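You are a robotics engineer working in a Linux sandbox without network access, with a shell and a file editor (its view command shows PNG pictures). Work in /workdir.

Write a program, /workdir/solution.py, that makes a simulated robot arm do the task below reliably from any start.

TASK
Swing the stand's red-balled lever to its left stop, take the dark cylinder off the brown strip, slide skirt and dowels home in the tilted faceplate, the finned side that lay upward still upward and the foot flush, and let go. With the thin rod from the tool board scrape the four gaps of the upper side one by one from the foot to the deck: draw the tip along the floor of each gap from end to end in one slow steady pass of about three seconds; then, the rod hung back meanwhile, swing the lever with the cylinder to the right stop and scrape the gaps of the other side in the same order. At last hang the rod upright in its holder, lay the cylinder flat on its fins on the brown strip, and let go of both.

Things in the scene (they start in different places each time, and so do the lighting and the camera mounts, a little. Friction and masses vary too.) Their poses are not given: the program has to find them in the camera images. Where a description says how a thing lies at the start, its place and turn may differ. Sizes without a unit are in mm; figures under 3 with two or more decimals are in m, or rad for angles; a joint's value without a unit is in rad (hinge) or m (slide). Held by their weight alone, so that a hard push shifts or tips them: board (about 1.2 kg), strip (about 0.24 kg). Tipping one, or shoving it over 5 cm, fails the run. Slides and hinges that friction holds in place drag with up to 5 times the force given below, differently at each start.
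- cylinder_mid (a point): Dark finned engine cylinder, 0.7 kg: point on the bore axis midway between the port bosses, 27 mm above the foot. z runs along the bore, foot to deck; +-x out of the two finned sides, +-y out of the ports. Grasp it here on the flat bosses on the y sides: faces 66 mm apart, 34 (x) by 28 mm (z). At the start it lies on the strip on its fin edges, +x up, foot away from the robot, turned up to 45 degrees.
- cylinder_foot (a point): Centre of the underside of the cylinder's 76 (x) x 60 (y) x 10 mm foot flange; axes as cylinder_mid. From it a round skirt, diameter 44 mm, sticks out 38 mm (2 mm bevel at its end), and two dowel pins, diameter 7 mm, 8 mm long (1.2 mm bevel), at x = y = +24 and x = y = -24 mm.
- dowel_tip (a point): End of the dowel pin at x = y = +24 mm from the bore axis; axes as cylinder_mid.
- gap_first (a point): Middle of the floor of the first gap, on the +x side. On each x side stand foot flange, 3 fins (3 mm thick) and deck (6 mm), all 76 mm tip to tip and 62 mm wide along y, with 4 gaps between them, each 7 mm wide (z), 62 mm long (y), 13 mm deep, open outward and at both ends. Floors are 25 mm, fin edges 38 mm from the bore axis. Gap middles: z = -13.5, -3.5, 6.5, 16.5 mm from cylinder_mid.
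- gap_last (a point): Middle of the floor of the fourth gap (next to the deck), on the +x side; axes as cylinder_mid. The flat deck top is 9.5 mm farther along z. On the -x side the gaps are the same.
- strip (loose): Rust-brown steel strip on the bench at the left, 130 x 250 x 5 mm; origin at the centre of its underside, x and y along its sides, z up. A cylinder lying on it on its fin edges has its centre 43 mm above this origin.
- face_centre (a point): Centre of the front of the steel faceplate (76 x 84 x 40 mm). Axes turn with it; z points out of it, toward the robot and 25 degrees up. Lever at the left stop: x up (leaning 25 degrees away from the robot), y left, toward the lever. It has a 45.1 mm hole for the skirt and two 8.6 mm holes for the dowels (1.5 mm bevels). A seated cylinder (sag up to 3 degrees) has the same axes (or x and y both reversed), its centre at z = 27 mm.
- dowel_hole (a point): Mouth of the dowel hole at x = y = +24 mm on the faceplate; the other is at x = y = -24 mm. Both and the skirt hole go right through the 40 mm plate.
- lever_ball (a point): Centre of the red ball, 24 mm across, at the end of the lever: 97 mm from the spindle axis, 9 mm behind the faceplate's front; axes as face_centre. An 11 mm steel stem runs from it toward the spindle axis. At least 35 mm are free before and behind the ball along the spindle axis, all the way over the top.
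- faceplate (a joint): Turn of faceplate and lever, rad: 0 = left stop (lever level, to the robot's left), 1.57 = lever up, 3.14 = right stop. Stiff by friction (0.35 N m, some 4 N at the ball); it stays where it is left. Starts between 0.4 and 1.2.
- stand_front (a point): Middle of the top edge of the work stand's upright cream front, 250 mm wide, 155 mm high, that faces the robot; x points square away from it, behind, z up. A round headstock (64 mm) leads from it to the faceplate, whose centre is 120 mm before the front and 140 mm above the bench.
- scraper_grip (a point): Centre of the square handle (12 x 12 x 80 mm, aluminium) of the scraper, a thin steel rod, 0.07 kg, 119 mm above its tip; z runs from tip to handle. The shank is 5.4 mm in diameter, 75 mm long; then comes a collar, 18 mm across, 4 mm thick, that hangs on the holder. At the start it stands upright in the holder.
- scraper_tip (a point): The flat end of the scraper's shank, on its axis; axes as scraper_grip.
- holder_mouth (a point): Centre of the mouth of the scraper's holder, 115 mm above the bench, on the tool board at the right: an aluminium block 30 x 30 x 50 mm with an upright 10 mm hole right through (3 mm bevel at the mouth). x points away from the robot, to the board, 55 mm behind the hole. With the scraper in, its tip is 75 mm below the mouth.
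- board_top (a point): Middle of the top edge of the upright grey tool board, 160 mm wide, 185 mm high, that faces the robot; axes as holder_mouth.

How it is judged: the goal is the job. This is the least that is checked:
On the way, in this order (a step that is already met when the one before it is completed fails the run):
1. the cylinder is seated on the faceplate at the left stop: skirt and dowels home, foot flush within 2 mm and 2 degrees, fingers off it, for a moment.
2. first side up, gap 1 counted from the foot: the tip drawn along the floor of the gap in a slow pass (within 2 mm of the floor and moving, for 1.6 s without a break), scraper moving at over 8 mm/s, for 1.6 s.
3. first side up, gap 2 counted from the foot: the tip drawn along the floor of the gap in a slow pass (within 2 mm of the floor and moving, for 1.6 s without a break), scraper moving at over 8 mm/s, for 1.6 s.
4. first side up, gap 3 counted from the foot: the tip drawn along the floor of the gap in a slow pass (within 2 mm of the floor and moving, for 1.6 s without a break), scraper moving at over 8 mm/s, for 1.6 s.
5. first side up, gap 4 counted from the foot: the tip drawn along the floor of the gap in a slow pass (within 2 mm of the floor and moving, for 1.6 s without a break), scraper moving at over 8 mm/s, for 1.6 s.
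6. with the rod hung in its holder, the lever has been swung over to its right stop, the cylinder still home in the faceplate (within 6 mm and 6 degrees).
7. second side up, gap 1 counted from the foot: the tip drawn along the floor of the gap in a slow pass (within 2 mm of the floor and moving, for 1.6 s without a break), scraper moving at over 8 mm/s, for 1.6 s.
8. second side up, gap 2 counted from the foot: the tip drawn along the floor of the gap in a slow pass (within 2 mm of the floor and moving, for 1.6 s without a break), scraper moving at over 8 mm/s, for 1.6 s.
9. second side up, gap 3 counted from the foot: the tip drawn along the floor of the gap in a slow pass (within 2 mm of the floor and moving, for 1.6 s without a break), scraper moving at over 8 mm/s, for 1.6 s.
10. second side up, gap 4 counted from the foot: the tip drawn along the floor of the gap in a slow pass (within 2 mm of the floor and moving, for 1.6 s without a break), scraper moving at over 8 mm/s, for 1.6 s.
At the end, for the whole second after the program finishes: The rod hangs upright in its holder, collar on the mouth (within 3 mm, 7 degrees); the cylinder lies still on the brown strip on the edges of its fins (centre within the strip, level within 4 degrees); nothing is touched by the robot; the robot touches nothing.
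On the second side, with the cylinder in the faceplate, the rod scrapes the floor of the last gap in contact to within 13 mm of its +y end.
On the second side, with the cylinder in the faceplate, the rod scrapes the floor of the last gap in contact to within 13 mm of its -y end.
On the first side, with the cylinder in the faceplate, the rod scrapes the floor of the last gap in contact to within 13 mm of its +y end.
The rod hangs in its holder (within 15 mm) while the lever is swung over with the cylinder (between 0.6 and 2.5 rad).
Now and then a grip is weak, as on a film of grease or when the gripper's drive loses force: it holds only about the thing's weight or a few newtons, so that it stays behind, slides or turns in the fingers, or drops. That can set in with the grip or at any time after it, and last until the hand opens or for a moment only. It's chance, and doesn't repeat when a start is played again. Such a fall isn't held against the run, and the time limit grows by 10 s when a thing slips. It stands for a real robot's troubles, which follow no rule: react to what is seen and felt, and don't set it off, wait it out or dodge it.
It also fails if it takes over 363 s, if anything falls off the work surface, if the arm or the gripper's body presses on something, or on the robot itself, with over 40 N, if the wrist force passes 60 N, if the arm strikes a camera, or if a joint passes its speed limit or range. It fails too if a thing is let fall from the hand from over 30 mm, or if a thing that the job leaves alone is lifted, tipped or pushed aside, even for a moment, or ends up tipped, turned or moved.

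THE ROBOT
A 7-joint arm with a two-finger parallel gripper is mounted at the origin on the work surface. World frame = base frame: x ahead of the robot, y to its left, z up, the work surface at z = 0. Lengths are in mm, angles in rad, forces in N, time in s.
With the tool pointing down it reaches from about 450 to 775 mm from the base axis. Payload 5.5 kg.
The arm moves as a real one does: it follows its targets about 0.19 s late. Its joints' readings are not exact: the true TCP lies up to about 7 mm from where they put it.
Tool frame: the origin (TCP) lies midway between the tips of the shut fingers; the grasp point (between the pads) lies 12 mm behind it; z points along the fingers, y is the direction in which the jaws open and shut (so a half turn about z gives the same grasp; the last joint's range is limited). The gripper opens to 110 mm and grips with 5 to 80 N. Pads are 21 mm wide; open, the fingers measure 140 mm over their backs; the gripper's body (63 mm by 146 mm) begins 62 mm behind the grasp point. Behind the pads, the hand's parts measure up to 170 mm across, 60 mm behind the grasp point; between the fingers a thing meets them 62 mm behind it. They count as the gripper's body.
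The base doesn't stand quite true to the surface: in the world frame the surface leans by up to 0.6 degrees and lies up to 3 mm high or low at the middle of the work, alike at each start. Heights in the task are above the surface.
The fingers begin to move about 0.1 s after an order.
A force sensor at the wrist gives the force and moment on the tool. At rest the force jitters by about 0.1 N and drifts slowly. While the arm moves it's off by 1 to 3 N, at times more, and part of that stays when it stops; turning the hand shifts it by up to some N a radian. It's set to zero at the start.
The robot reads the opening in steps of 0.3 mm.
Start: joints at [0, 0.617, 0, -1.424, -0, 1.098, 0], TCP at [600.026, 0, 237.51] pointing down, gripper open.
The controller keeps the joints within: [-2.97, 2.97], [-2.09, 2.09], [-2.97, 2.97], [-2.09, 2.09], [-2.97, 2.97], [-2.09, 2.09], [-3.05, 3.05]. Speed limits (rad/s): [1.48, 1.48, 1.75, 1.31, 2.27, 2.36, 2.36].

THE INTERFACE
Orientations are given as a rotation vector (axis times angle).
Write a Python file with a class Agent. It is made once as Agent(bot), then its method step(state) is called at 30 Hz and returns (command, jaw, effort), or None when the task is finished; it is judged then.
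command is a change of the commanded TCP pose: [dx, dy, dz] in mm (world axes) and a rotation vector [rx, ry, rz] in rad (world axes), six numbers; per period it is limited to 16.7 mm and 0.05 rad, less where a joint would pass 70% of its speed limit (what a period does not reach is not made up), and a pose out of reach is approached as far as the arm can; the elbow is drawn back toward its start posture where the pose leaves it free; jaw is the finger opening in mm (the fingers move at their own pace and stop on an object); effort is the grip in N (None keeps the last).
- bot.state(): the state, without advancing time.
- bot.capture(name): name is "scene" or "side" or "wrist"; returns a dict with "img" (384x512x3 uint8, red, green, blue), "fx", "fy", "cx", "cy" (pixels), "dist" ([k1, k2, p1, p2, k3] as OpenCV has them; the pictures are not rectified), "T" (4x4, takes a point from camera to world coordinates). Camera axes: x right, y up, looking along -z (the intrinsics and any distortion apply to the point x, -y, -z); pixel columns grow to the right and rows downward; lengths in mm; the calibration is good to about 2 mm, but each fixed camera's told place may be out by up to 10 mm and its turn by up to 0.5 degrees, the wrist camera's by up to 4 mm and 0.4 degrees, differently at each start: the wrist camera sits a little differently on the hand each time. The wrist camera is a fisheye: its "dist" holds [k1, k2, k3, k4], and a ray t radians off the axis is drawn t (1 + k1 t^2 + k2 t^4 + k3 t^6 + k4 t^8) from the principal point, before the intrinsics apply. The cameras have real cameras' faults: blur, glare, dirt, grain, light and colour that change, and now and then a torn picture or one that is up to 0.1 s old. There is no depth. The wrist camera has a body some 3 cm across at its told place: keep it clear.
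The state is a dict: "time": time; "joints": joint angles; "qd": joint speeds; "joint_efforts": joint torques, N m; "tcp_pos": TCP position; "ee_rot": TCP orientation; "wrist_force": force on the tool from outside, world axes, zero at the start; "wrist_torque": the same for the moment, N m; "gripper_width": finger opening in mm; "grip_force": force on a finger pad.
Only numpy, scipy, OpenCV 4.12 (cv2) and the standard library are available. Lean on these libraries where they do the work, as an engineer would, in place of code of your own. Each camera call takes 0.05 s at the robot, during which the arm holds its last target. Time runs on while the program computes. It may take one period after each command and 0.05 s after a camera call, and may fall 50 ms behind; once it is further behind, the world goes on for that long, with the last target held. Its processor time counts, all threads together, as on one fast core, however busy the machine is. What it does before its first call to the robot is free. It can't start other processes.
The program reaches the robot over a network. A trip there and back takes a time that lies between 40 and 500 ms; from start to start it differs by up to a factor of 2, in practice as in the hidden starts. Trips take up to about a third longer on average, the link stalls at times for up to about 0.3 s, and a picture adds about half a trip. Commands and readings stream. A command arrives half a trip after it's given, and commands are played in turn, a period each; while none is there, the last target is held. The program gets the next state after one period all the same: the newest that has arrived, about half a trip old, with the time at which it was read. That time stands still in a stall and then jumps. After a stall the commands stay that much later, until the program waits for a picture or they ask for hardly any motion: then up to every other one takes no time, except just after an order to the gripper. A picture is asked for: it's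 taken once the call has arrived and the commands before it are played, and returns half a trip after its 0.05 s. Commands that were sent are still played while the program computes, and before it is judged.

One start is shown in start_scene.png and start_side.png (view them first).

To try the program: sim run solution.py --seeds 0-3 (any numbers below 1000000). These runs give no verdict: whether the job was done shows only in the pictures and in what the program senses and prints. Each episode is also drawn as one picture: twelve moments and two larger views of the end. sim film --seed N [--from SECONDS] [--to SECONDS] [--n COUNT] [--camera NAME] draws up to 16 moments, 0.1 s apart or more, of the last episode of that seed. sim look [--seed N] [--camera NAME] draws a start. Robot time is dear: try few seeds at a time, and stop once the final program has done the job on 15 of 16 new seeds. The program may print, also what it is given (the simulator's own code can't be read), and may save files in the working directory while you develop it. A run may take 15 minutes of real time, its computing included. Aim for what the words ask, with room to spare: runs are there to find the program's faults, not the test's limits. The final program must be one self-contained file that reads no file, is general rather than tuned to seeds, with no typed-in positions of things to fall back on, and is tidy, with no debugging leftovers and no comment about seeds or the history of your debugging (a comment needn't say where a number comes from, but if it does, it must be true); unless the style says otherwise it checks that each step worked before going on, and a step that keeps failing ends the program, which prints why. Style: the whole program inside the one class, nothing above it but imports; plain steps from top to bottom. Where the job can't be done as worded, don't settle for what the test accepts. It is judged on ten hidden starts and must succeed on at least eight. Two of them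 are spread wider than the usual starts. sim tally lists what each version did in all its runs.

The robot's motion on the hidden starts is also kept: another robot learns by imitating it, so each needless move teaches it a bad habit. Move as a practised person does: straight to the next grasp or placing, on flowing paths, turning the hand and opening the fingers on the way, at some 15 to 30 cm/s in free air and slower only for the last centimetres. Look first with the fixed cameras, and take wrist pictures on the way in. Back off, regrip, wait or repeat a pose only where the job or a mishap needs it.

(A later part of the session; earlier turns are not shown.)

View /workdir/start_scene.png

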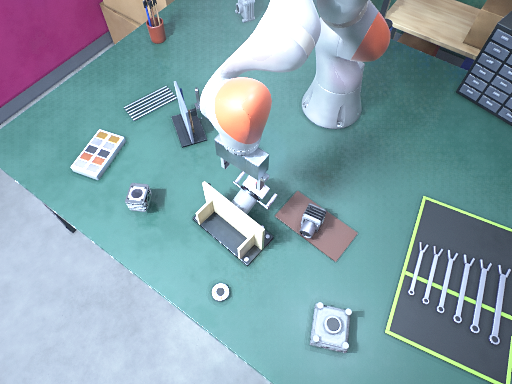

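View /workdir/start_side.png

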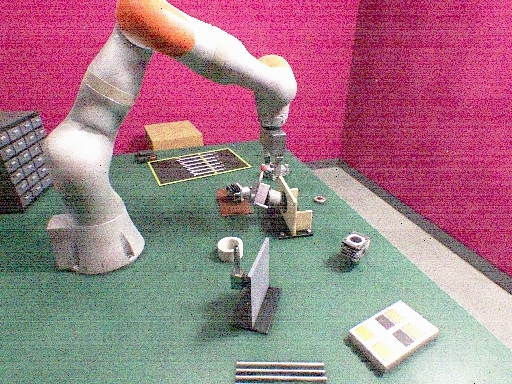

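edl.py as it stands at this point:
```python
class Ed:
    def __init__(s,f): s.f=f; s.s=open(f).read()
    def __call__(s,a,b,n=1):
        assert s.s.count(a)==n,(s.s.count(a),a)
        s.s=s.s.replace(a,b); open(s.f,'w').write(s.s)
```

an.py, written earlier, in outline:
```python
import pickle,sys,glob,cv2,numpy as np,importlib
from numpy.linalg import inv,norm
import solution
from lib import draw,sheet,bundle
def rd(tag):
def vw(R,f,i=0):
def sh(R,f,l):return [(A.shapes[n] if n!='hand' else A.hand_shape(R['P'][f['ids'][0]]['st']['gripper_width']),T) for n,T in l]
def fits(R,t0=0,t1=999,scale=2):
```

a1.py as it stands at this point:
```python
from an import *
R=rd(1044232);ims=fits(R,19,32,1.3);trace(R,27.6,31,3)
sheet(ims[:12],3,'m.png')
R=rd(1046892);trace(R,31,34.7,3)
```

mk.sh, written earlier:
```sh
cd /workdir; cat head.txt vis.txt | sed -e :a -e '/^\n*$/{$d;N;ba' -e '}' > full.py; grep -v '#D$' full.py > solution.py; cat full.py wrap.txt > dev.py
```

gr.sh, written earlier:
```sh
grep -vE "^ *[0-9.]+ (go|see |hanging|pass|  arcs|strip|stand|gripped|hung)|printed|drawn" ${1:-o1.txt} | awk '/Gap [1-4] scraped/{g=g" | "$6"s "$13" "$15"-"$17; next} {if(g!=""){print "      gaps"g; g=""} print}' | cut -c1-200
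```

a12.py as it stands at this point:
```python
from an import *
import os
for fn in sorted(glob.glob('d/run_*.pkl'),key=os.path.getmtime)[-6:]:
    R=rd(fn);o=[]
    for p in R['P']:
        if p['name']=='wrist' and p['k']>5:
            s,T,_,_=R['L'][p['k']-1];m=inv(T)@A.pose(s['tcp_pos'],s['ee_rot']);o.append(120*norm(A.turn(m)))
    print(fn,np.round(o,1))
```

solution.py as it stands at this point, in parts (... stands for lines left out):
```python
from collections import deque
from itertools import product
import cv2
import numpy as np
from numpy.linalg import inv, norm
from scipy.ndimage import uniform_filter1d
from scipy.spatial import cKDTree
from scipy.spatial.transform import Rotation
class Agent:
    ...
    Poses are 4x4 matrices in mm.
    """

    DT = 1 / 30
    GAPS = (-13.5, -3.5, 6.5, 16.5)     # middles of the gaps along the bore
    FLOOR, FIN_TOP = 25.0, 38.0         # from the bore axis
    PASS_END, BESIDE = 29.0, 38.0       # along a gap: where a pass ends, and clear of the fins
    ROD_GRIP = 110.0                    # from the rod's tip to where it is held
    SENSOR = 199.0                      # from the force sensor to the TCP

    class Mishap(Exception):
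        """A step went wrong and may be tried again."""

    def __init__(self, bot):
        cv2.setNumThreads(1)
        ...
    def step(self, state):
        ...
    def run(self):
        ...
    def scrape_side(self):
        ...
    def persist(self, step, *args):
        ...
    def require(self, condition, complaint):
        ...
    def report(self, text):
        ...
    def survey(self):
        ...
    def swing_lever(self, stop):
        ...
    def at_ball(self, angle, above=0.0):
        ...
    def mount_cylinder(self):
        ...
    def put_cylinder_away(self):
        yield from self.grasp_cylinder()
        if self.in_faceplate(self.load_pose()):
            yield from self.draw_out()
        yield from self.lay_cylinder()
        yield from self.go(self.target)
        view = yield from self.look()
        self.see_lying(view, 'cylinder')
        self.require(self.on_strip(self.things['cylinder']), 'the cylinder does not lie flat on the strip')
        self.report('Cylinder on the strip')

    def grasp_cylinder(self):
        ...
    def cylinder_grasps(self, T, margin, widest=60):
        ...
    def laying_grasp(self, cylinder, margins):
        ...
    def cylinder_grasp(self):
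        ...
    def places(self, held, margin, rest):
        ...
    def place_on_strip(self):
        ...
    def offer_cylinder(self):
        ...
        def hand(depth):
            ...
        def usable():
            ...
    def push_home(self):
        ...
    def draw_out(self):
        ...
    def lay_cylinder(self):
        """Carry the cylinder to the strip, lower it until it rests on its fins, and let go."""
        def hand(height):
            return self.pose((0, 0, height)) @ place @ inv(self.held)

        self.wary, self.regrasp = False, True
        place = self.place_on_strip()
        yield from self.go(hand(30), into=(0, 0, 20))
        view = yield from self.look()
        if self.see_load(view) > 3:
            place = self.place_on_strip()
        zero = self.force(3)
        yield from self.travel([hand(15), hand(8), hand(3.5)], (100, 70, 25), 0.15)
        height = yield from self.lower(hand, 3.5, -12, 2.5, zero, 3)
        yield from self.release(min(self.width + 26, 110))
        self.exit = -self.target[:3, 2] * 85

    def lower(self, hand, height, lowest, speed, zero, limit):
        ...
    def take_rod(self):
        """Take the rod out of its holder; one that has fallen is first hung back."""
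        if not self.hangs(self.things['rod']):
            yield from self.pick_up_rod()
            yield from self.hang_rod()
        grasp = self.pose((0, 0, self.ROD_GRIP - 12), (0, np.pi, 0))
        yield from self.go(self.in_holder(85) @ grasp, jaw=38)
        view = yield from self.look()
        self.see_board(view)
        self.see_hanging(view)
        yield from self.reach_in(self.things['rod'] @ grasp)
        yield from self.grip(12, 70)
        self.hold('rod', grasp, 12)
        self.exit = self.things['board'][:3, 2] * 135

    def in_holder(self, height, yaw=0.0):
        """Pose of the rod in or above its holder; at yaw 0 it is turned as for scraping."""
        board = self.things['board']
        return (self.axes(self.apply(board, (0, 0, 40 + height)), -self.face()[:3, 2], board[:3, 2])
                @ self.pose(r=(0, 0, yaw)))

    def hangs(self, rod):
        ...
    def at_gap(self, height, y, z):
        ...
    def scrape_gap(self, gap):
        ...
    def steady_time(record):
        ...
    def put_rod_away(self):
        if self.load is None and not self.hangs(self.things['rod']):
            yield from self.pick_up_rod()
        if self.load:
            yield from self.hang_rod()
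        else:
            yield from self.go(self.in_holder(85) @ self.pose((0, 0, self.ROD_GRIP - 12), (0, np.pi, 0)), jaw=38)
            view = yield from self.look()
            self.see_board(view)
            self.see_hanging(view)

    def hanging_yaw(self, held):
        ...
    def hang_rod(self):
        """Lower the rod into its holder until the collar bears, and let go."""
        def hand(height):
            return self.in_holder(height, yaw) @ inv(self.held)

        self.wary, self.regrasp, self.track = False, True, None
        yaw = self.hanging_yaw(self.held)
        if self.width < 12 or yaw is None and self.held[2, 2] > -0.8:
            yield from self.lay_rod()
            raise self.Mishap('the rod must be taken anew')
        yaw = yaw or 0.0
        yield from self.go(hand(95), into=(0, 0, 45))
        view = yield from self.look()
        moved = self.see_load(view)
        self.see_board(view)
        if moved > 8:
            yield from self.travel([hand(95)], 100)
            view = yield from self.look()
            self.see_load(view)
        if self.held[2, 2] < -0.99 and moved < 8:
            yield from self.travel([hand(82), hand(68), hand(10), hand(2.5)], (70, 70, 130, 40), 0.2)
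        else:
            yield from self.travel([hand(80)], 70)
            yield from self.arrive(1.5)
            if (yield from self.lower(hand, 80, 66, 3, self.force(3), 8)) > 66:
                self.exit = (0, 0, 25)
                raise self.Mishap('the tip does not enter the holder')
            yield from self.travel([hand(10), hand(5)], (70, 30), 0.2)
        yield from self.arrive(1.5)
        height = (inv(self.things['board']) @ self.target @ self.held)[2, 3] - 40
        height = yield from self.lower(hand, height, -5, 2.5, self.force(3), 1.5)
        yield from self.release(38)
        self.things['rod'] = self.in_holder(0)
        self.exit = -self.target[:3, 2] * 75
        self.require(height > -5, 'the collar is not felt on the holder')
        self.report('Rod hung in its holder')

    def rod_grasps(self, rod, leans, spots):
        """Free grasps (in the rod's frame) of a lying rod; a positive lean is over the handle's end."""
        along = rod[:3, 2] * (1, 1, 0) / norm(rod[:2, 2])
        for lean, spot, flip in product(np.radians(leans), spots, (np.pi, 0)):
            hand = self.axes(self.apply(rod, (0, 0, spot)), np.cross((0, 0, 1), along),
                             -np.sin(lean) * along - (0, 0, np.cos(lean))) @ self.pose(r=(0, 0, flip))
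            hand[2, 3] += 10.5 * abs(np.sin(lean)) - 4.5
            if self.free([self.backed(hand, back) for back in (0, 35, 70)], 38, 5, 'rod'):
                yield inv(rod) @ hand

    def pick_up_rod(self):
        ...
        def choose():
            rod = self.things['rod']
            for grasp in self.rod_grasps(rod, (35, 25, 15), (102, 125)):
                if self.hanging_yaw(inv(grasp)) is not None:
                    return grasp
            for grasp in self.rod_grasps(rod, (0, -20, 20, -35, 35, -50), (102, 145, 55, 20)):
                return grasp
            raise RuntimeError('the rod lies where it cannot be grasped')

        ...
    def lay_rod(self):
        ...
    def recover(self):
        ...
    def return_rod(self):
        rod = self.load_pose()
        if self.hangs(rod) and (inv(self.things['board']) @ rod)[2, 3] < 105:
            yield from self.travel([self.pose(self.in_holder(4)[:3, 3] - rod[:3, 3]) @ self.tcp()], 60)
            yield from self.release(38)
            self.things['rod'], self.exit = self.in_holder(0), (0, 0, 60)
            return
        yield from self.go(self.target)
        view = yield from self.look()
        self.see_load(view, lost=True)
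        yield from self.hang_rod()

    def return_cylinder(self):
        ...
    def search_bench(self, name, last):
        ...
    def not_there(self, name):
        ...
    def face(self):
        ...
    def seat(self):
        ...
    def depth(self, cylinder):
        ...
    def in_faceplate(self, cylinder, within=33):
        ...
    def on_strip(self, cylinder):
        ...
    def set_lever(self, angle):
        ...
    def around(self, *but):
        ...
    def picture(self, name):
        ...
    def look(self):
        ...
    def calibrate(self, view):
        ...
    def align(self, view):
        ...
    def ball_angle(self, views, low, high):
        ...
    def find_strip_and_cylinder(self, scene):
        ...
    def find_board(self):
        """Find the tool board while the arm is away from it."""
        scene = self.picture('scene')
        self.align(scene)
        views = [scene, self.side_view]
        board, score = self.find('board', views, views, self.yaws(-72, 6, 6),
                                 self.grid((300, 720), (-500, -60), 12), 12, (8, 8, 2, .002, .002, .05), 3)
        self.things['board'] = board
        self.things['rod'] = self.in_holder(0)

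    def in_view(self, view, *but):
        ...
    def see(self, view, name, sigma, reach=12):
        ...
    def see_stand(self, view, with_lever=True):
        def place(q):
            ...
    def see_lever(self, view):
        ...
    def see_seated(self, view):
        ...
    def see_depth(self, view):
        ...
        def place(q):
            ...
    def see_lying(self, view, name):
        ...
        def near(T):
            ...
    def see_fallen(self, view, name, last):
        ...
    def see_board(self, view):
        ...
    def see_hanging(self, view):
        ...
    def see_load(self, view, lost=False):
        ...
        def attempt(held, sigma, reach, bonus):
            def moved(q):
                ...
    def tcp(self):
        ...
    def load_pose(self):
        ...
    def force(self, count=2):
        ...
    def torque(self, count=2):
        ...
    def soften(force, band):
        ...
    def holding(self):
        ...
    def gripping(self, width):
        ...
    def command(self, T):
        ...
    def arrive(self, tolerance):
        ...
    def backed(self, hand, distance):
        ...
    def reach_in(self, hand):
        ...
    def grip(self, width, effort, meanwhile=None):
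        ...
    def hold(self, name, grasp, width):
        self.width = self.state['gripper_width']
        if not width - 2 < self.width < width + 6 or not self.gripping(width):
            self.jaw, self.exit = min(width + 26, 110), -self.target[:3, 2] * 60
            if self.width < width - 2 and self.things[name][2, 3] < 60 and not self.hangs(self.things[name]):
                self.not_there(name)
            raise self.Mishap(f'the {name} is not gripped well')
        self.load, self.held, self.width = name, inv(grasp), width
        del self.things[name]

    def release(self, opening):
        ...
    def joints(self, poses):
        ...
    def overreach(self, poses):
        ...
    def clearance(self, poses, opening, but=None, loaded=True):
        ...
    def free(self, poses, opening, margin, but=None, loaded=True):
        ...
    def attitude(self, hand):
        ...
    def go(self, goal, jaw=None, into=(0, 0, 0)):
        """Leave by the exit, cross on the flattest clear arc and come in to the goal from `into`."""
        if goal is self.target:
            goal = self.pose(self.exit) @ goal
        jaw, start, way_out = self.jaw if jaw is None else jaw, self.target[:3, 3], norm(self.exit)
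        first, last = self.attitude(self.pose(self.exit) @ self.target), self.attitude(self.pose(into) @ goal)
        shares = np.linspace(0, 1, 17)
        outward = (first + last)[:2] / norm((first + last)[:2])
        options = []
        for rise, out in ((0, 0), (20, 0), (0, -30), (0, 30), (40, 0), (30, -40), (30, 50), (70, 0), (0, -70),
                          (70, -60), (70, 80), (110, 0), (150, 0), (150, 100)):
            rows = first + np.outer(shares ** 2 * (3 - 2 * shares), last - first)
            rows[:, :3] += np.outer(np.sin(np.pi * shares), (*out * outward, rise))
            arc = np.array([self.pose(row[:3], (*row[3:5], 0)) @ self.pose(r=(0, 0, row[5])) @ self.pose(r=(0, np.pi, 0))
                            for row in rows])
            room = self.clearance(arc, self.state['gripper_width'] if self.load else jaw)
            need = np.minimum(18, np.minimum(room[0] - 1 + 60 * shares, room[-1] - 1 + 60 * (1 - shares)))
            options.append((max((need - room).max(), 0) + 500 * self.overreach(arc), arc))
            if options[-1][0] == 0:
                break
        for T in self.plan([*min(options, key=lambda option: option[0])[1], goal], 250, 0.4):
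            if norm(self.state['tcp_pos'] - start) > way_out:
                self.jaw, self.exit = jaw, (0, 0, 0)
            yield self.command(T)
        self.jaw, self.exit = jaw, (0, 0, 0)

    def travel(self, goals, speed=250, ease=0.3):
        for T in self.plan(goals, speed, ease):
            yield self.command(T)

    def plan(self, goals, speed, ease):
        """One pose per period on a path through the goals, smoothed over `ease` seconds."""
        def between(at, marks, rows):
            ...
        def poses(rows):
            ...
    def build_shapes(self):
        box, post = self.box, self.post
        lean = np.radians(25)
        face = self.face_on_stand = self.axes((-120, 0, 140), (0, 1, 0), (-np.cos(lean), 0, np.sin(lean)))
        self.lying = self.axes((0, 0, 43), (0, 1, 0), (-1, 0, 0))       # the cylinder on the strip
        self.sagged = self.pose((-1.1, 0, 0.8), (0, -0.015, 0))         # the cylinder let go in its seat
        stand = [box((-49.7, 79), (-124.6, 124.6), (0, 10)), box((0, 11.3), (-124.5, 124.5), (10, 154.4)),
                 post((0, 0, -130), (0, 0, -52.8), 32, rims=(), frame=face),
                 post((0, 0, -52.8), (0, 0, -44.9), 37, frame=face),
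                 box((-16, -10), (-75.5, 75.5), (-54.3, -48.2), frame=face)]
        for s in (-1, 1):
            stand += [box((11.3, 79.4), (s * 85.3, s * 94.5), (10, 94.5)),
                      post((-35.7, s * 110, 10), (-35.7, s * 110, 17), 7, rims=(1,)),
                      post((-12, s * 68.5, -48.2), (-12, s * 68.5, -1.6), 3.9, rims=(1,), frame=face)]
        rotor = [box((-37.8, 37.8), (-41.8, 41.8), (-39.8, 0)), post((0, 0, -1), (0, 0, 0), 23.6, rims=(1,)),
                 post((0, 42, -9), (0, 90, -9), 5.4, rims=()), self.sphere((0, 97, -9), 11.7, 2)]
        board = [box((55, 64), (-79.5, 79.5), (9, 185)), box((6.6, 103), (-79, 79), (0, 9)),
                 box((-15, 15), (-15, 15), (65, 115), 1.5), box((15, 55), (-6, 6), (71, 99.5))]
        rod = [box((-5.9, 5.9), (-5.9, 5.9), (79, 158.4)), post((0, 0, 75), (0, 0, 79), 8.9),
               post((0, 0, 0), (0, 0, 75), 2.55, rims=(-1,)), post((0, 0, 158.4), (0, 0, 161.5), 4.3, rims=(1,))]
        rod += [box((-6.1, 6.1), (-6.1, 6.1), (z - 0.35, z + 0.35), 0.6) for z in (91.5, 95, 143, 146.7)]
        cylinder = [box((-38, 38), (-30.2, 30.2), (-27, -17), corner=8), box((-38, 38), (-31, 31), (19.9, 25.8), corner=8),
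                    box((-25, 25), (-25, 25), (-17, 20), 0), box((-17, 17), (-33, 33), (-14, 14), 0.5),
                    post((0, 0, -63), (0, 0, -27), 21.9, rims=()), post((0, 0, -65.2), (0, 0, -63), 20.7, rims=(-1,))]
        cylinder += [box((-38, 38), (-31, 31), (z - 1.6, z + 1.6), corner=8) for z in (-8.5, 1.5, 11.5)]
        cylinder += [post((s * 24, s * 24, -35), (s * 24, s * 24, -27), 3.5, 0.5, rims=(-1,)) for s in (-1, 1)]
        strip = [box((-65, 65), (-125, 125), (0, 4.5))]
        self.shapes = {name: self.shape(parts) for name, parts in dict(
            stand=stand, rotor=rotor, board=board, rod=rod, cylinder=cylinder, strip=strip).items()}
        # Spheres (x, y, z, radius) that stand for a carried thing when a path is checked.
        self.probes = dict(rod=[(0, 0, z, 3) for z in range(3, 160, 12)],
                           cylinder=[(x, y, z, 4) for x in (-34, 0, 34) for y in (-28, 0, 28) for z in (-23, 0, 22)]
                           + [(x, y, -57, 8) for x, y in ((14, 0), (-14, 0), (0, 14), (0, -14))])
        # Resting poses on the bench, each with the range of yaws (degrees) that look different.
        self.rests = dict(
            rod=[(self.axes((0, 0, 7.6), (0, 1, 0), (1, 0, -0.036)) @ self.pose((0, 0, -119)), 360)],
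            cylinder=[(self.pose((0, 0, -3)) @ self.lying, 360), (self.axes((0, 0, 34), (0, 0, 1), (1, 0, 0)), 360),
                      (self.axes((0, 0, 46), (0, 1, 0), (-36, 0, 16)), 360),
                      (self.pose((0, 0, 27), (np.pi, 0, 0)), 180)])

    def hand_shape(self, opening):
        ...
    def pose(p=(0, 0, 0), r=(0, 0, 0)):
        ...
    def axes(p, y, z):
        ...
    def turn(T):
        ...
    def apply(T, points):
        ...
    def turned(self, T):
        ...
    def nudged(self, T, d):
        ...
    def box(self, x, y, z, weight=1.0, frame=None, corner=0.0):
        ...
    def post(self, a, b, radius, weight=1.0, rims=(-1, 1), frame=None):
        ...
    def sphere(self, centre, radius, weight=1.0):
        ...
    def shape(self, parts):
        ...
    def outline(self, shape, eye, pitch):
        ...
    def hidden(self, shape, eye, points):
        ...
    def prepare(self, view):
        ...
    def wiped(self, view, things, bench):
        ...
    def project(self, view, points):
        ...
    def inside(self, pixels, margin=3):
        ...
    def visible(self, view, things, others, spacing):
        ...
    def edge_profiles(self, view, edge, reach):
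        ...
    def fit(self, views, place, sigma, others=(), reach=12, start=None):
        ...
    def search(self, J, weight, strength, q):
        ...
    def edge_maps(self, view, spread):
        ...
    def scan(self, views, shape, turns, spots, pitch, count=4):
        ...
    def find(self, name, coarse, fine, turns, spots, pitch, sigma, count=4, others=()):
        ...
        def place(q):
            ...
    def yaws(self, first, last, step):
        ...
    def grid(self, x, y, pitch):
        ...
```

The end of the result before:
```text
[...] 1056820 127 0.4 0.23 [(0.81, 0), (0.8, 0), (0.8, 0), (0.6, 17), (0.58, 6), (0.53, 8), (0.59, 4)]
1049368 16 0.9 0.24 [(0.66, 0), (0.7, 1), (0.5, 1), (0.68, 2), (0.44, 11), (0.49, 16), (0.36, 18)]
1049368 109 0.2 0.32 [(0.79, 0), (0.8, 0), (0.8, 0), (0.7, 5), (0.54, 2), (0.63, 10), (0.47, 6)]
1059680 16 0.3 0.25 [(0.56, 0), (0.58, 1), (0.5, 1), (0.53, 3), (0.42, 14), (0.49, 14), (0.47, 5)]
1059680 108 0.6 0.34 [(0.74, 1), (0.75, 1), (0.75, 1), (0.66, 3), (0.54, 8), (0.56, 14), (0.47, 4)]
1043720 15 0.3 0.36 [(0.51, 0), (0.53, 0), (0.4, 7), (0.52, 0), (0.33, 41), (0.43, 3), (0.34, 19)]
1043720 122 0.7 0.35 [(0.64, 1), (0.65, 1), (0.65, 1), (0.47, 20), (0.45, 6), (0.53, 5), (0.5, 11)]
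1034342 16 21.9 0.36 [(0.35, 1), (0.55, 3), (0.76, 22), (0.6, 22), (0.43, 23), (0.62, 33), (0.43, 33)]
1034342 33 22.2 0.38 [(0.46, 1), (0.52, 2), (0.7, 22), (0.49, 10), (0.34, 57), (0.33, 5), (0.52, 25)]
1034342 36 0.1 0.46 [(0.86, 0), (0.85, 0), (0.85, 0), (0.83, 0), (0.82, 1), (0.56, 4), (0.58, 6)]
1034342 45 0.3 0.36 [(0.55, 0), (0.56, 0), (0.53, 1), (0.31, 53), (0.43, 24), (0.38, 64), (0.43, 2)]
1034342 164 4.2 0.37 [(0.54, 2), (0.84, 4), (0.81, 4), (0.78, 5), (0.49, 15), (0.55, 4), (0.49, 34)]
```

```bash
cd /workdir && cat > ed15.py <<'EOF'
from edl import Ed
rep=Ed('head.txt')
rep("yield from self.go(self.target)","yield from self.leave()",2)
rep("""        if goal is self.target:
            goal = self.pose(self.exit) @ goal
""","")
rep("""    def travel(self, goals""","""    def leave(self):
        yield from self.go(self.pose(self.exit) @ self.target)

    def travel(self, goals""")
rep("""        zero = self.force(3)
        yield from self.travel([hand(15), hand(8), hand(3.5)], (100, 70, 25), 0.15)
        height = yield from self.lower(hand, 3.5, -12, 2.5, zero, 3)
        self.say('laid', height, self.force() - zero)  #D
""","""        zero, doubt = self.force(3), 4.5 if self.held[0, 2] > 0.99 else 9
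        yield from self.travel([hand(doubt + 11), hand(doubt + 4), hand(doubt)], (100, 70, 25), 0.15)
        height = yield from self.lower(hand, doubt, -20, 2.5, zero, 3)
        self.say('laid', height, self.force() - zero)  #D
        self.require(height > -20, 'the strip is not felt')
""")
rep("self.require(height > -5, 'the collar is not felt on the holder')","self.require(-5 < height < 1.6, 'the collar is not felt on the holder')")
rep("""        self.things['board'] = board
        self.things['rod'] = self.in_holder(0)
""","""        if score > 0.4:
            self.things['board'] = board
            self.things['rod'] = self.in_holder(0)
""")
rep("""        if not self.hangs(self.things['rod']):
            yield from self.pick_up_rod()
            yield from self.hang_rod()
        grasp""","""        if 'board' not in self.things:
            self.find_board()
            self.require('board' in self.things, 'the tool board is not seen')
        if not self.hangs(self.things['rod']):
            yield from self.pick_up_rod()
            yield from self.hang_rod()
        grasp""")
rep("""            if self.width < width - 2 and self.things[name][2, 3] < 60 and not self.hangs(self.things[name]):
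""","""            if self.width < width - 2 and self.things[name][2, 3] < (60 if name == 'cylinder' else 25):
""")
rep("""        yield from self.go(self.in_holder(85) @ grasp, jaw=38)
        view = yield from self.look()
        self.see_board(view)
        self.see_hanging(view)
        yield from self.reach_in(self.things['rod'] @ grasp)
""","""        yield from self.look_at_holder()
        yield from self.reach_in(self.things['rod'] @ self.rod_grasp)
""")
rep("""        grasp = self.pose((0, 0, self.ROD_GRIP - 12), (0, np.pi, 0))
        yield from self.look_at_holder""","""        yield from self.look_at_holder""")
rep("self.hold('rod', grasp, 12)","self.hold('rod', self.rod_grasp, 12)")
rep("""            yield from self.go(self.in_holder(85) @ self.pose((0, 0, self.ROD_GRIP - 12), (0, np.pi, 0)), jaw=38)
            view = yield from self.look()
            self.see_board(view)
            self.see_hanging(view)
""","""            yield from self.look_at_holder()
""")
rep("""    def in_holder(self, height""","""    def look_at_holder(self):
        yield from self.go(self.in_holder(85) @ self.rod_grasp, jaw=38)
        view = yield from self.look()
        self.see_board(view)
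        self.see_hanging(view)

    def in_holder(self, height""")
rep("    ROD_GRIP = 110.0                    # from the rod's tip to where it is held\n","")
rep("""        stand = [box((-49.7""","""        self.rod_grasp = self.pose((0, 0, 98), (0, np.pi, 0))           # the hand on the hanging rod
        stand = [box((-49.7""")
rep("self.rod_grasps(","self.lying_rod_grasps(",3)
rep("def rod_grasps(","def lying_rod_grasps(")
EOF
python3 ed15.py; sh mk.sh; awk 'length>120{print FILENAME":"FNR": "length}' solution.py; python3 -m pyflakes solution.py 2>&1 | head; python3 - <<'EOF'
import pickle,glob,numpy as np
from an import *
y=[]
for fn in glob.glob('d/run_*.pkl'):
    R=rd(fn);f=[f for f in R['F'] if f['things'][0][0]=='strip'][-1];T=f['things'][0][1];y.append(np.degrees(np.arctan2(T[1,0],T[0,0])))
print(np.round(y))
EOF
cat dev.py hook.txt > devh.py; sim run devh.py --seeds 10,14,15,16 > o1.txt 2>&1; sh gr.sh
```

```text
solution.py:464: 121
solution.py:762: 121
solution.py:1019: 121
solution.py:1090: 123
solution.py:422:9: local variable 'start' is assigned to but never used
[-6.  2.  7.  4.  7.  2.  8.  6. -7. -7.  5. -1. -3.  9.]
seed 10: ran (153.75 s, 4.54 s of it while the program computed)
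  peaks (forces smoothed over 0.04 s; joint_speed as a share of its limit): {'wrist_N': 25.4, 'joint_speed': 0.58}
    tag 1044232
      8.3 s  Lever at the left stop
      10.8 lying [-2.528 -3.309  1.006] 0.895
     16.8 s  Mishap in mount_cylinder: the cylinder has left the hand
      18.6 seated depth 0.8 0.2
     18.6 s  Mishap in mount_cylinder: the cylinder is not where it was thought to be
      20.4 searched [[ -0.97    0.241  -0.007 502.052]
      26.2 lying [ 0.31  -0.657 -0.165] 0.674
     27.8 s  Mishap in mount_cylinder: the cylinder must be taken anew
      34.1 laid 0.75 [-0.594 -0.654  4.702]
      37.3 lying [-0.817 -0.933  0.786] 0.778
     38.9 s  Mishap in mount_cylinder: the cylinder must be taken anew
      46.9 laid 0.25 [-0.379 -0.65   6.551]
      49.1 lying [ 0.03   0.152 -0.851] 0.884
      58.8 seated [-0.864  0.096 -0.658] [-0.002  0.005  0.   ] [11.243 -0.072 14.751] 0.0
     59.2 s  Cylinder seated, pushed with 15 N
      66.2 seated depth 0.152 0.917
      gaps | 3.2s 23.5 2.0-5.3 | 3.2s 23.2 1.8-4.6 | 3.2s 23.0 1.9-4.2 | 3.2s 22.6 1.9-4.5
     94.6 s  Rod hung in its holder
    105.7 s  Lever at the right stop
     112.2 seated depth 0.126 0.872
      gaps | 3.2s 23.3 2.4-5.2 | 3.2s 22.8 1.9-4.6 | 3.2s 22.7 1.7-4.7 | 3.2s 22.3 1.9-4.7
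    141.0 s  Rod hung in its holder
     143.6 seated depth 1.469 0.951
     150.8 laid -0.0 [-0.671 -1.621  9.835]
     152.3 lying [-0.056  0.024 -0.93 ] 0.892
    152.3 s  Cylinder on the strip
    152.3 s  Done
seed 14: ran (118.38 s, 1.6 s of it while the program computed)
  peaks (forces smoothed over 0.04 s; joint_speed as a share of its limit): {'wrist_N': 24.27, 'joint_speed': 0.58}
    tag 1058762
      8.7 s  Lever at the left stop
      11.1 lying [-0.981  1.516  2.233] 0.79
      21.2 seated [-0.916 -0.165  0.431] [ 0.003  0.004 -0.   ] [10.952  0.379 14.733] 0.0
     21.5 s  Cylinder seated, pushed with 15 N
      29.4 seated depth 0.832 0.894
      gaps | 3.2s 25.8 1.9-5.5 | 3.2s 25.6 2.0-5.4 | 3.2s 25.1 1.9-4.3 | 3.2s 24.7 2.0-4.7
     57.2 s  Rod hung in its holder
     68.3 s  Lever at the right stop
      75.8 seated depth 0.134 0.906
      gaps | 3.2s 23.8 1.7-5.0 | 3.2s 23.7 2.2-5.1 | 3.2s 23.2 2.2-4.7 | 3.2s 22.7 1.7-4.9
    105.0 s  Rod hung in its holder
     107.8 seated depth 1.946 0.92
     115.4 laid 0.5 [-1.233 -0.84   6.07 ]
     117.0 lying [ 0.439  0.194 -0.684] 0.781
    117.0 s  Cylinder on the strip
    117.0 s  Done
seed 15: ran (116.66 s, 1.64 s of it while the program computed)
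  peaks (forces smoothed over 0.04 s; joint_speed as a share of its limit): {'wrist_N': 22.42, 'joint_speed': 0.57}
    tag 1041781
      8.0 s  Lever at the left stop
      10.6 lying [-3.62  -1.521  1.455] 0.874
      19.7 seated [-0.369 -0.474  0.279] [ 0.003  0.005 -0.   ] [12.465 -2.52  13.696] 0.0
     20.0 s  Cylinder seated, pushed with 14 N
      27.8 seated depth 0.762 0.959
      gaps | 3.2s 25.4 2.4-5.3 | 3.2s 25.0 2.1-4.1 | 3.2s 24.9 2.0-4.6 | 3.2s 24.1 1.9-3.1
     55.9 s  Rod hung in its holder
     66.7 s  Lever at the right stop
      73.7 seated depth 0.226 0.969
     75.5 s  Mishap in scrape_gap: the tip does not enter the gap
      76.8 seated depth 0.461 0.991
      gaps | 3.2s 25.9 2.1-4.6 | 3.2s 25.9 2.0-5.1 | 3.2s 25.3 2.0-4.2 | 3.2s 25.1 1.8-4.6
    104.2 s  Rod hung in its holder
     106.9 seated depth 1.993 1.018
     113.8 laid 0.333 [-0.452 -0.803  5.302]
     115.3 lying [-0.36   0.062 -0.634] 0.811
    115.3 s  Cylinder on the strip
    115.3 s  Done
seed 16: ran (115.19 s, 1.91 s of it while the program computed)
  peaks (forces smoothed over 0.04 s; joint_speed as a share of its limit): {'wrist_N': 21.35, 'joint_speed': 0.58}
    tag 1066639
      8.4 s  Lever at the left stop
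      10.7 lying [-1.879 -0.243  1.229] 0.818
      20.6 seated [-1.157 -0.029 -1.083] [ 0.002  0.002 -0.   ] [13.242 -0.444 15.366] 0.0
     20.9 s  Cylinder seated, pushed with 15 N
      27.9 seated depth 0.403 0.859
      gaps | 3.2s 22.9 1.9-4.9 | 2.5s 22.4 2.0-4.3 | 3.2s 22.2 1.8-4.5 | 3.2s 21.6 2.2-4.6
     57.6 s  Rod hung in its holder
     68.1 s  Lever at the right stop
      74.2 seated depth 0.023 0.878
      gaps | 3.2s 23.7 2.2-5.3 | 3.2s 23.3 2.0-4.5 | 3.2s 23.0 2.0-4.6 | 3.2s 22.5 1.9-4.3
    102.8 s  Rod hung in its holder
     105.4 seated depth 1.214 0.985
     112.2 laid 0.833 [-1.548 -0.86   8.845]
     113.8 lying [-0.127 -0.481 -0.802] 0.756
    113.8 s  Cylinder on the strip
    113.8 s  Done
4 run
```

```bash
cd /workdir && cat > a1.py <<'EOF'
from an import *
R=rd(1041781);trace(R,73.7,78.8,3)
for k,w in R['M']:
    if w[0]=='pass':print(np.round(w[1:4],2),w[5])
sheet(fits(R,73,77),2,'m.png')
EOF
python3 a1.py; awk '/^seed 15: /,/^seed 16: /' o1.txt | awk '$1>72 && $1<78' | cut -c1-160
```

View /workdir/m.png

```text
73.83 [ 196.82  432.59 -495.35] err [-0.02 -0.01 -0.25] F [-1.28  0.67  0.7 ] M [-0.65  0.04 -0.  ] w11.5 g70
73.93 [ 197.17  432.67 -493.33] err [-0.07 -0.03 -2.08] F [-1.24  0.56  0.44] M [-0.66  0.03  0.01] w11.5 g70
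74.03 [ 197.88  432.85 -489.09] err [-0.22 -0.06 -5.91] F [-1.29  0.62  0.34] M [-0.64  0.03 -0.01] w11.5 g70
74.13 [ 198.69  433.05 -484.2 ] err [-0.32 -0.11 -9.76] F [-1.25  0.53  0.11] M [-0.65  0.02 -0.01] w11.5 g70
74.23 [ 199.42  433.23 -479.69] err [ -0.4   -0.13 -11.81] F [-1.2   0.82  0.24] M [-0.64  0.03 -0.01] w11.5 g70
74.33 [ 199.84  433.34 -477.07] err [ -0.32  -0.11 -10.8 ] F [-1.18  0.13 -0.12] M [-0.63  0.03  0.  ] w11.5 g70
74.43 [ 199.92  433.37 -476.54] err [-0.2  -0.07 -7.27] F [-1.06  1.04  0.76] M [-0.64  0.03  0.01] w11.5 g70
74.53 [ 201.72  433.37 -476.34] err [-1.92 -0.03 -3.88] F [-1.    1.03  0.7 ] M [-0.64  0.    0.  ] w11.5 g70
74.63 [ 203.52  433.37 -476.14] err [-3.61 -0.01 -1.89] F [-1.62  1.04  0.53] M [-0.64  0.01 -0.01] w11.5 g70
74.73 [ 205.32  433.37 -475.94] err [-4.82 -0.   -1.04] F [-1.32  1.33  0.44] M [-0.64  0.   -0.01] w11.5 g70
74.83 [ 207.12  433.37 -475.75] err [-5.3   0.   -0.74] F [-1.54  0.76 -0.13] M [-0.64  0.   -0.01] w11.5 g70
74.93 [ 208.92  433.37 -475.55] err [-5.48  0.01 -0.64] F [-1.43  0.69  0.48] M [-0.64 -0.08  0.  ] w11.5 g70
75.03 [ 208.92  433.36 -475.35] err [-3.86  0.01 -0.61] F [-3.72  1.09 -0.03] M [-0.63 -0.81 -0.  ] w11.5 g70
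75.13 [ 208.76  433.36 -475.22] err [-2.15  0.   -0.53] F [-7.48  0.65 -0.56] M [-0.57 -1.88 -0.01] w11.5 g70
75.23 [ 205.92  433.36 -475.21] err [ 1.66 -0.02 -0.36] F [-9.56  0.24 -1.14] M [-0.46 -2.57 -0.  ] w11.5 g70
75.33 [ 201.59  433.36 -475.21] err [ 6.34 -0.02 -0.18] F [-10.28  -0.14  -1.54] M [-0.42 -2.79 -0.02] w11.5 g70
75.43 [ 199.92  433.36 -475.2 ] err [ 7.3   0.01 -0.08] F [-8.36  0.47 -0.87] M [-0.55 -2.26 -0.01] w11.5 g70
75.53 [ 199.93  433.37 -475.78] err [5.01 0.03 0.59] F [-3.17  1.07  1.4 ] M [-0.73 -0.7  -0.  ] w11.5 g70
75.63 [ 199.94  433.42 -480.11] err [ 2.36 -0.03  4.92] F [-1.26  0.71  0.52] M [-0.65 -0.01  0.  ] w11.5 g70
75.73 [ 199.78  433.53 -491.27] err [ 1.01 -0.18 15.94] F [-1.43  0.54  1.02] M [-0.66 -0.01 -0.  ] w11.5 g70
75.83 [ 199.07  433.64 -504.87] err [ 1.17 -0.27 28.02] F [-1.56  0.33  1.69] M [-0.64  0.   -0.01] w11.5 g70
75.93 [ 197.92  433.63 -510.93] err [ 2.09 -0.18 28.68] F [-1.21  0.1   1.31] M [-0.66  0.01 -0.  ] w11.5 g70
76.03 [ 197.15  433.52 -505.97] err [ 2.55  0.14 13.66] F [-1.12 -0.3   0.08] M [-0.64  0.    0.01] w11.5 g70
76.13 [ 196.91  433.42 -498.4 ] err [ 2.06  0.39 -4.01] F [-1.62  1.03 -1.37] M [-0.66  0.02 -0.  ] w11.5 g70
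76.23 [ 196.9   433.38 -494.94] err [  1.18   0.38 -11.41] F [-1.28  0.63 -1.4 ] M [-0.65  0.   -0.  ] w11.5 g70
76.33 [ 196.9   433.37 -494.53] err [ 0.51  0.26 -9.16] F [-1.32  0.58 -0.07] M [-0.64  0.01 -0.  ] w11.5 g70
76.43 [ 196.9   433.37 -494.53] err [ 0.2   0.12 -4.68] F [-1.04  0.73  1.06] M [-0.64  0.02  0.  ] w11.5 g70
76.53 [ 196.9   433.37 -494.53] err [ 0.1   0.03 -1.82] F [-1.32  0.87  0.64] M [-0.64  0.02  0.  ] w11.5 g70
76.97 [ 196.23  433.72 -494.26] err [-0.02  0.01 -0.22] F [-1.31  0.62  0.55] M [-0.65  0.02 -0.01] w11.5 g70
77.07 [ 191.02  436.4  -492.17] err [-0.32  0.07 -2.05] F [-1.36  0.79  0.49] M [-0.65  0.01 -0.01] w11.5 g70
77.17 [ 179.98  441.8  -487.77] err [-0.9   0.19 -5.83] F [-1.38  0.75  0.4 ] M [-0.65 -0.01 -0.02] w11.5 g70
77.27 [ 167.07  447.66 -482.7 ] err [-1.54  0.28 -9.64] F [-1.22  0.52 -0.49] M [-0.64 -0.03  0.  ] w11.5 g70
77.37 [ 155.56  452.49 -478.25] err [ -1.77   0.28 -11.47] F [-1.6   0.58 -0.02] M [-0.64 -0.06  0.  ] w11.5 g70
77.47 [ 149.75  454.79 -476.02] err [ -1.55   0.25 -10.07] F [-1.15  0.62  0.18] M [-0.64 -0.06 -0.  ] w11.5 g70
77.57 [ 148.88  455.12 -475.68] err [-0.99  0.17 -6.44] F [-0.76  0.55  1.09] M [-0.62 -0.06  0.01] w11.5 g70
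77.67 [ 150.66  455.33 -475.49] err [-2.28 -0.13 -3.3 ] F [-1.22  0.31  0.94] M [-0.63 -0.06 -0.01] w11.5 g70
77.77 [ 152.45  455.54 -475.3 ] err [-3.75 -0.38 -1.61] F [-1.24  0.58  1.35] M [-0.62 -0.08  0.  ] w11.5 g70
77.87 [ 154.24  455.75 -475.1 ] err [-4.82 -0.55 -0.93] F [-1.14  0.43  0.52] M [-0.64 -0.09  0.01] w11.5 g70
77.97 [ 156.03  455.96 -474.91] err [-5.31 -0.6  -0.69] F [-1.28  0.54  0.57] M [-0.62 -0.08 -0.  ] w11.5 g70
78.07 [ 157.82  456.16 -474.72] err [-5.45 -0.62 -0.61] F [-1.02  0.7   0.45] M [-0.64 -0.07 -0.01] w11.5 g70
78.17 [ 157.82  456.16 -474.52] err [-3.7  -0.42 -0.59] F [-1.02  0.81  0.2 ] M [-0.63 -0.07 -0.01] w11.5 g70
78.27 [ 157.82  456.16 -474.32] err [-1.95 -0.22 -0.58] F [-1.23  0.76  0.73] M [-0.64 -0.05 -0.01] w11.5 g70
78.37 [ 157.82  456.16 -474.12] err [-0.74 -0.08 -0.58] F [-1.01  0.69 -0.05] M [-0.62 -0.04  0.01] w11.5 g70
78.47 [ 157.82  456.16 -473.92] err [-0.26 -0.03 -0.58] F [-1.28  0.91  0.4 ] M [-0.62 -0.05 -0.  ] w11.5 g70
78.57 [ 157.82  456.16 -473.72] err [-0.1  0.  -0.6] F [-1.38  0.8  -0.87] M [-0.61 -0.11 -0.  ] w11.5 g70
78.67 [ 158.98  456.3  -473.89] err [-1.21 -0.12 -0.28] F [-1.65  0.6  -2.07] M [-0.59 -0.18 -0.  ] w11.5 g70
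78.77 [ 160.7  456.5 -473.9] err [-2.93 -0.34 -0.14] F [-1.74  0.43 -3.37] M [-0.46 -0.25  0.  ] w11.5 g70
[24.92 25.38  0.  ] [ 3.   -1.1   0.46]
[25.2  25.04  0.01] [2.35 0.44 0.21]
[24.72 24.87  0.54] [ 3.31 -0.44  1.08]
[24.68 24.09  1.2 ] [2.39 0.73 1.07]
[26.18 25.94  0.  ] [ 2.26 -0.68 -0.06]
[25.62 25.87  0.5 ] [3.28 0.51 1.24]
[25.62 25.33  0.83] [ 2.38 -0.02  0.92]
[24.95 25.14  1.29] [3.99 0.21 1.09]
      73.7 see load [0.724 0.675] [ 0.379 -0.084  0.023]
      73.7 see stand [-0.212 -0.293  0.124  0.002 -0.001 -0.002  0.004] 0.753 3.146
      73.7 see cylinder [-0.03   0.004 -0.573  0.     0.004 -0.001] 0.909
      73.7 see cylinder [-0.03   0.005 -0.574  0.     0.004 -0.001] 0.909
      73.7 see cylinder [-0.032 -0.028  1.008 -0.    -0.004 -0.001] 0.575
      73.7 seated depth 0.226 0.969
     75.5 s  Mishap in scrape_gap: the tip does not enter the gap
      75.5 go 1 0 [25.114 39.648]
      76.8 see load [0.719 0.728 0.643 0.527 0.537 0.583 0.592] [ 0.072 -0.129  1.654]
      76.8 see stand [ 0.02  -0.011  0.026  0.001 -0.002 -0.002  0.003] 0.766 3.149
      76.8 see cylinder [-0.034 -0.009 -0.338 -0.     0.003 -0.001] 0.931
      76.8 see cylinder [-0.034 -0.009 -0.338 -0.     0.003 -0.001] 0.931
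      76.8 see cylinder [-0.03  -0.018  0.17  -0.001 -0.    -0.   ] 0.573
      76.8 seated depth 0.461 0.991
```

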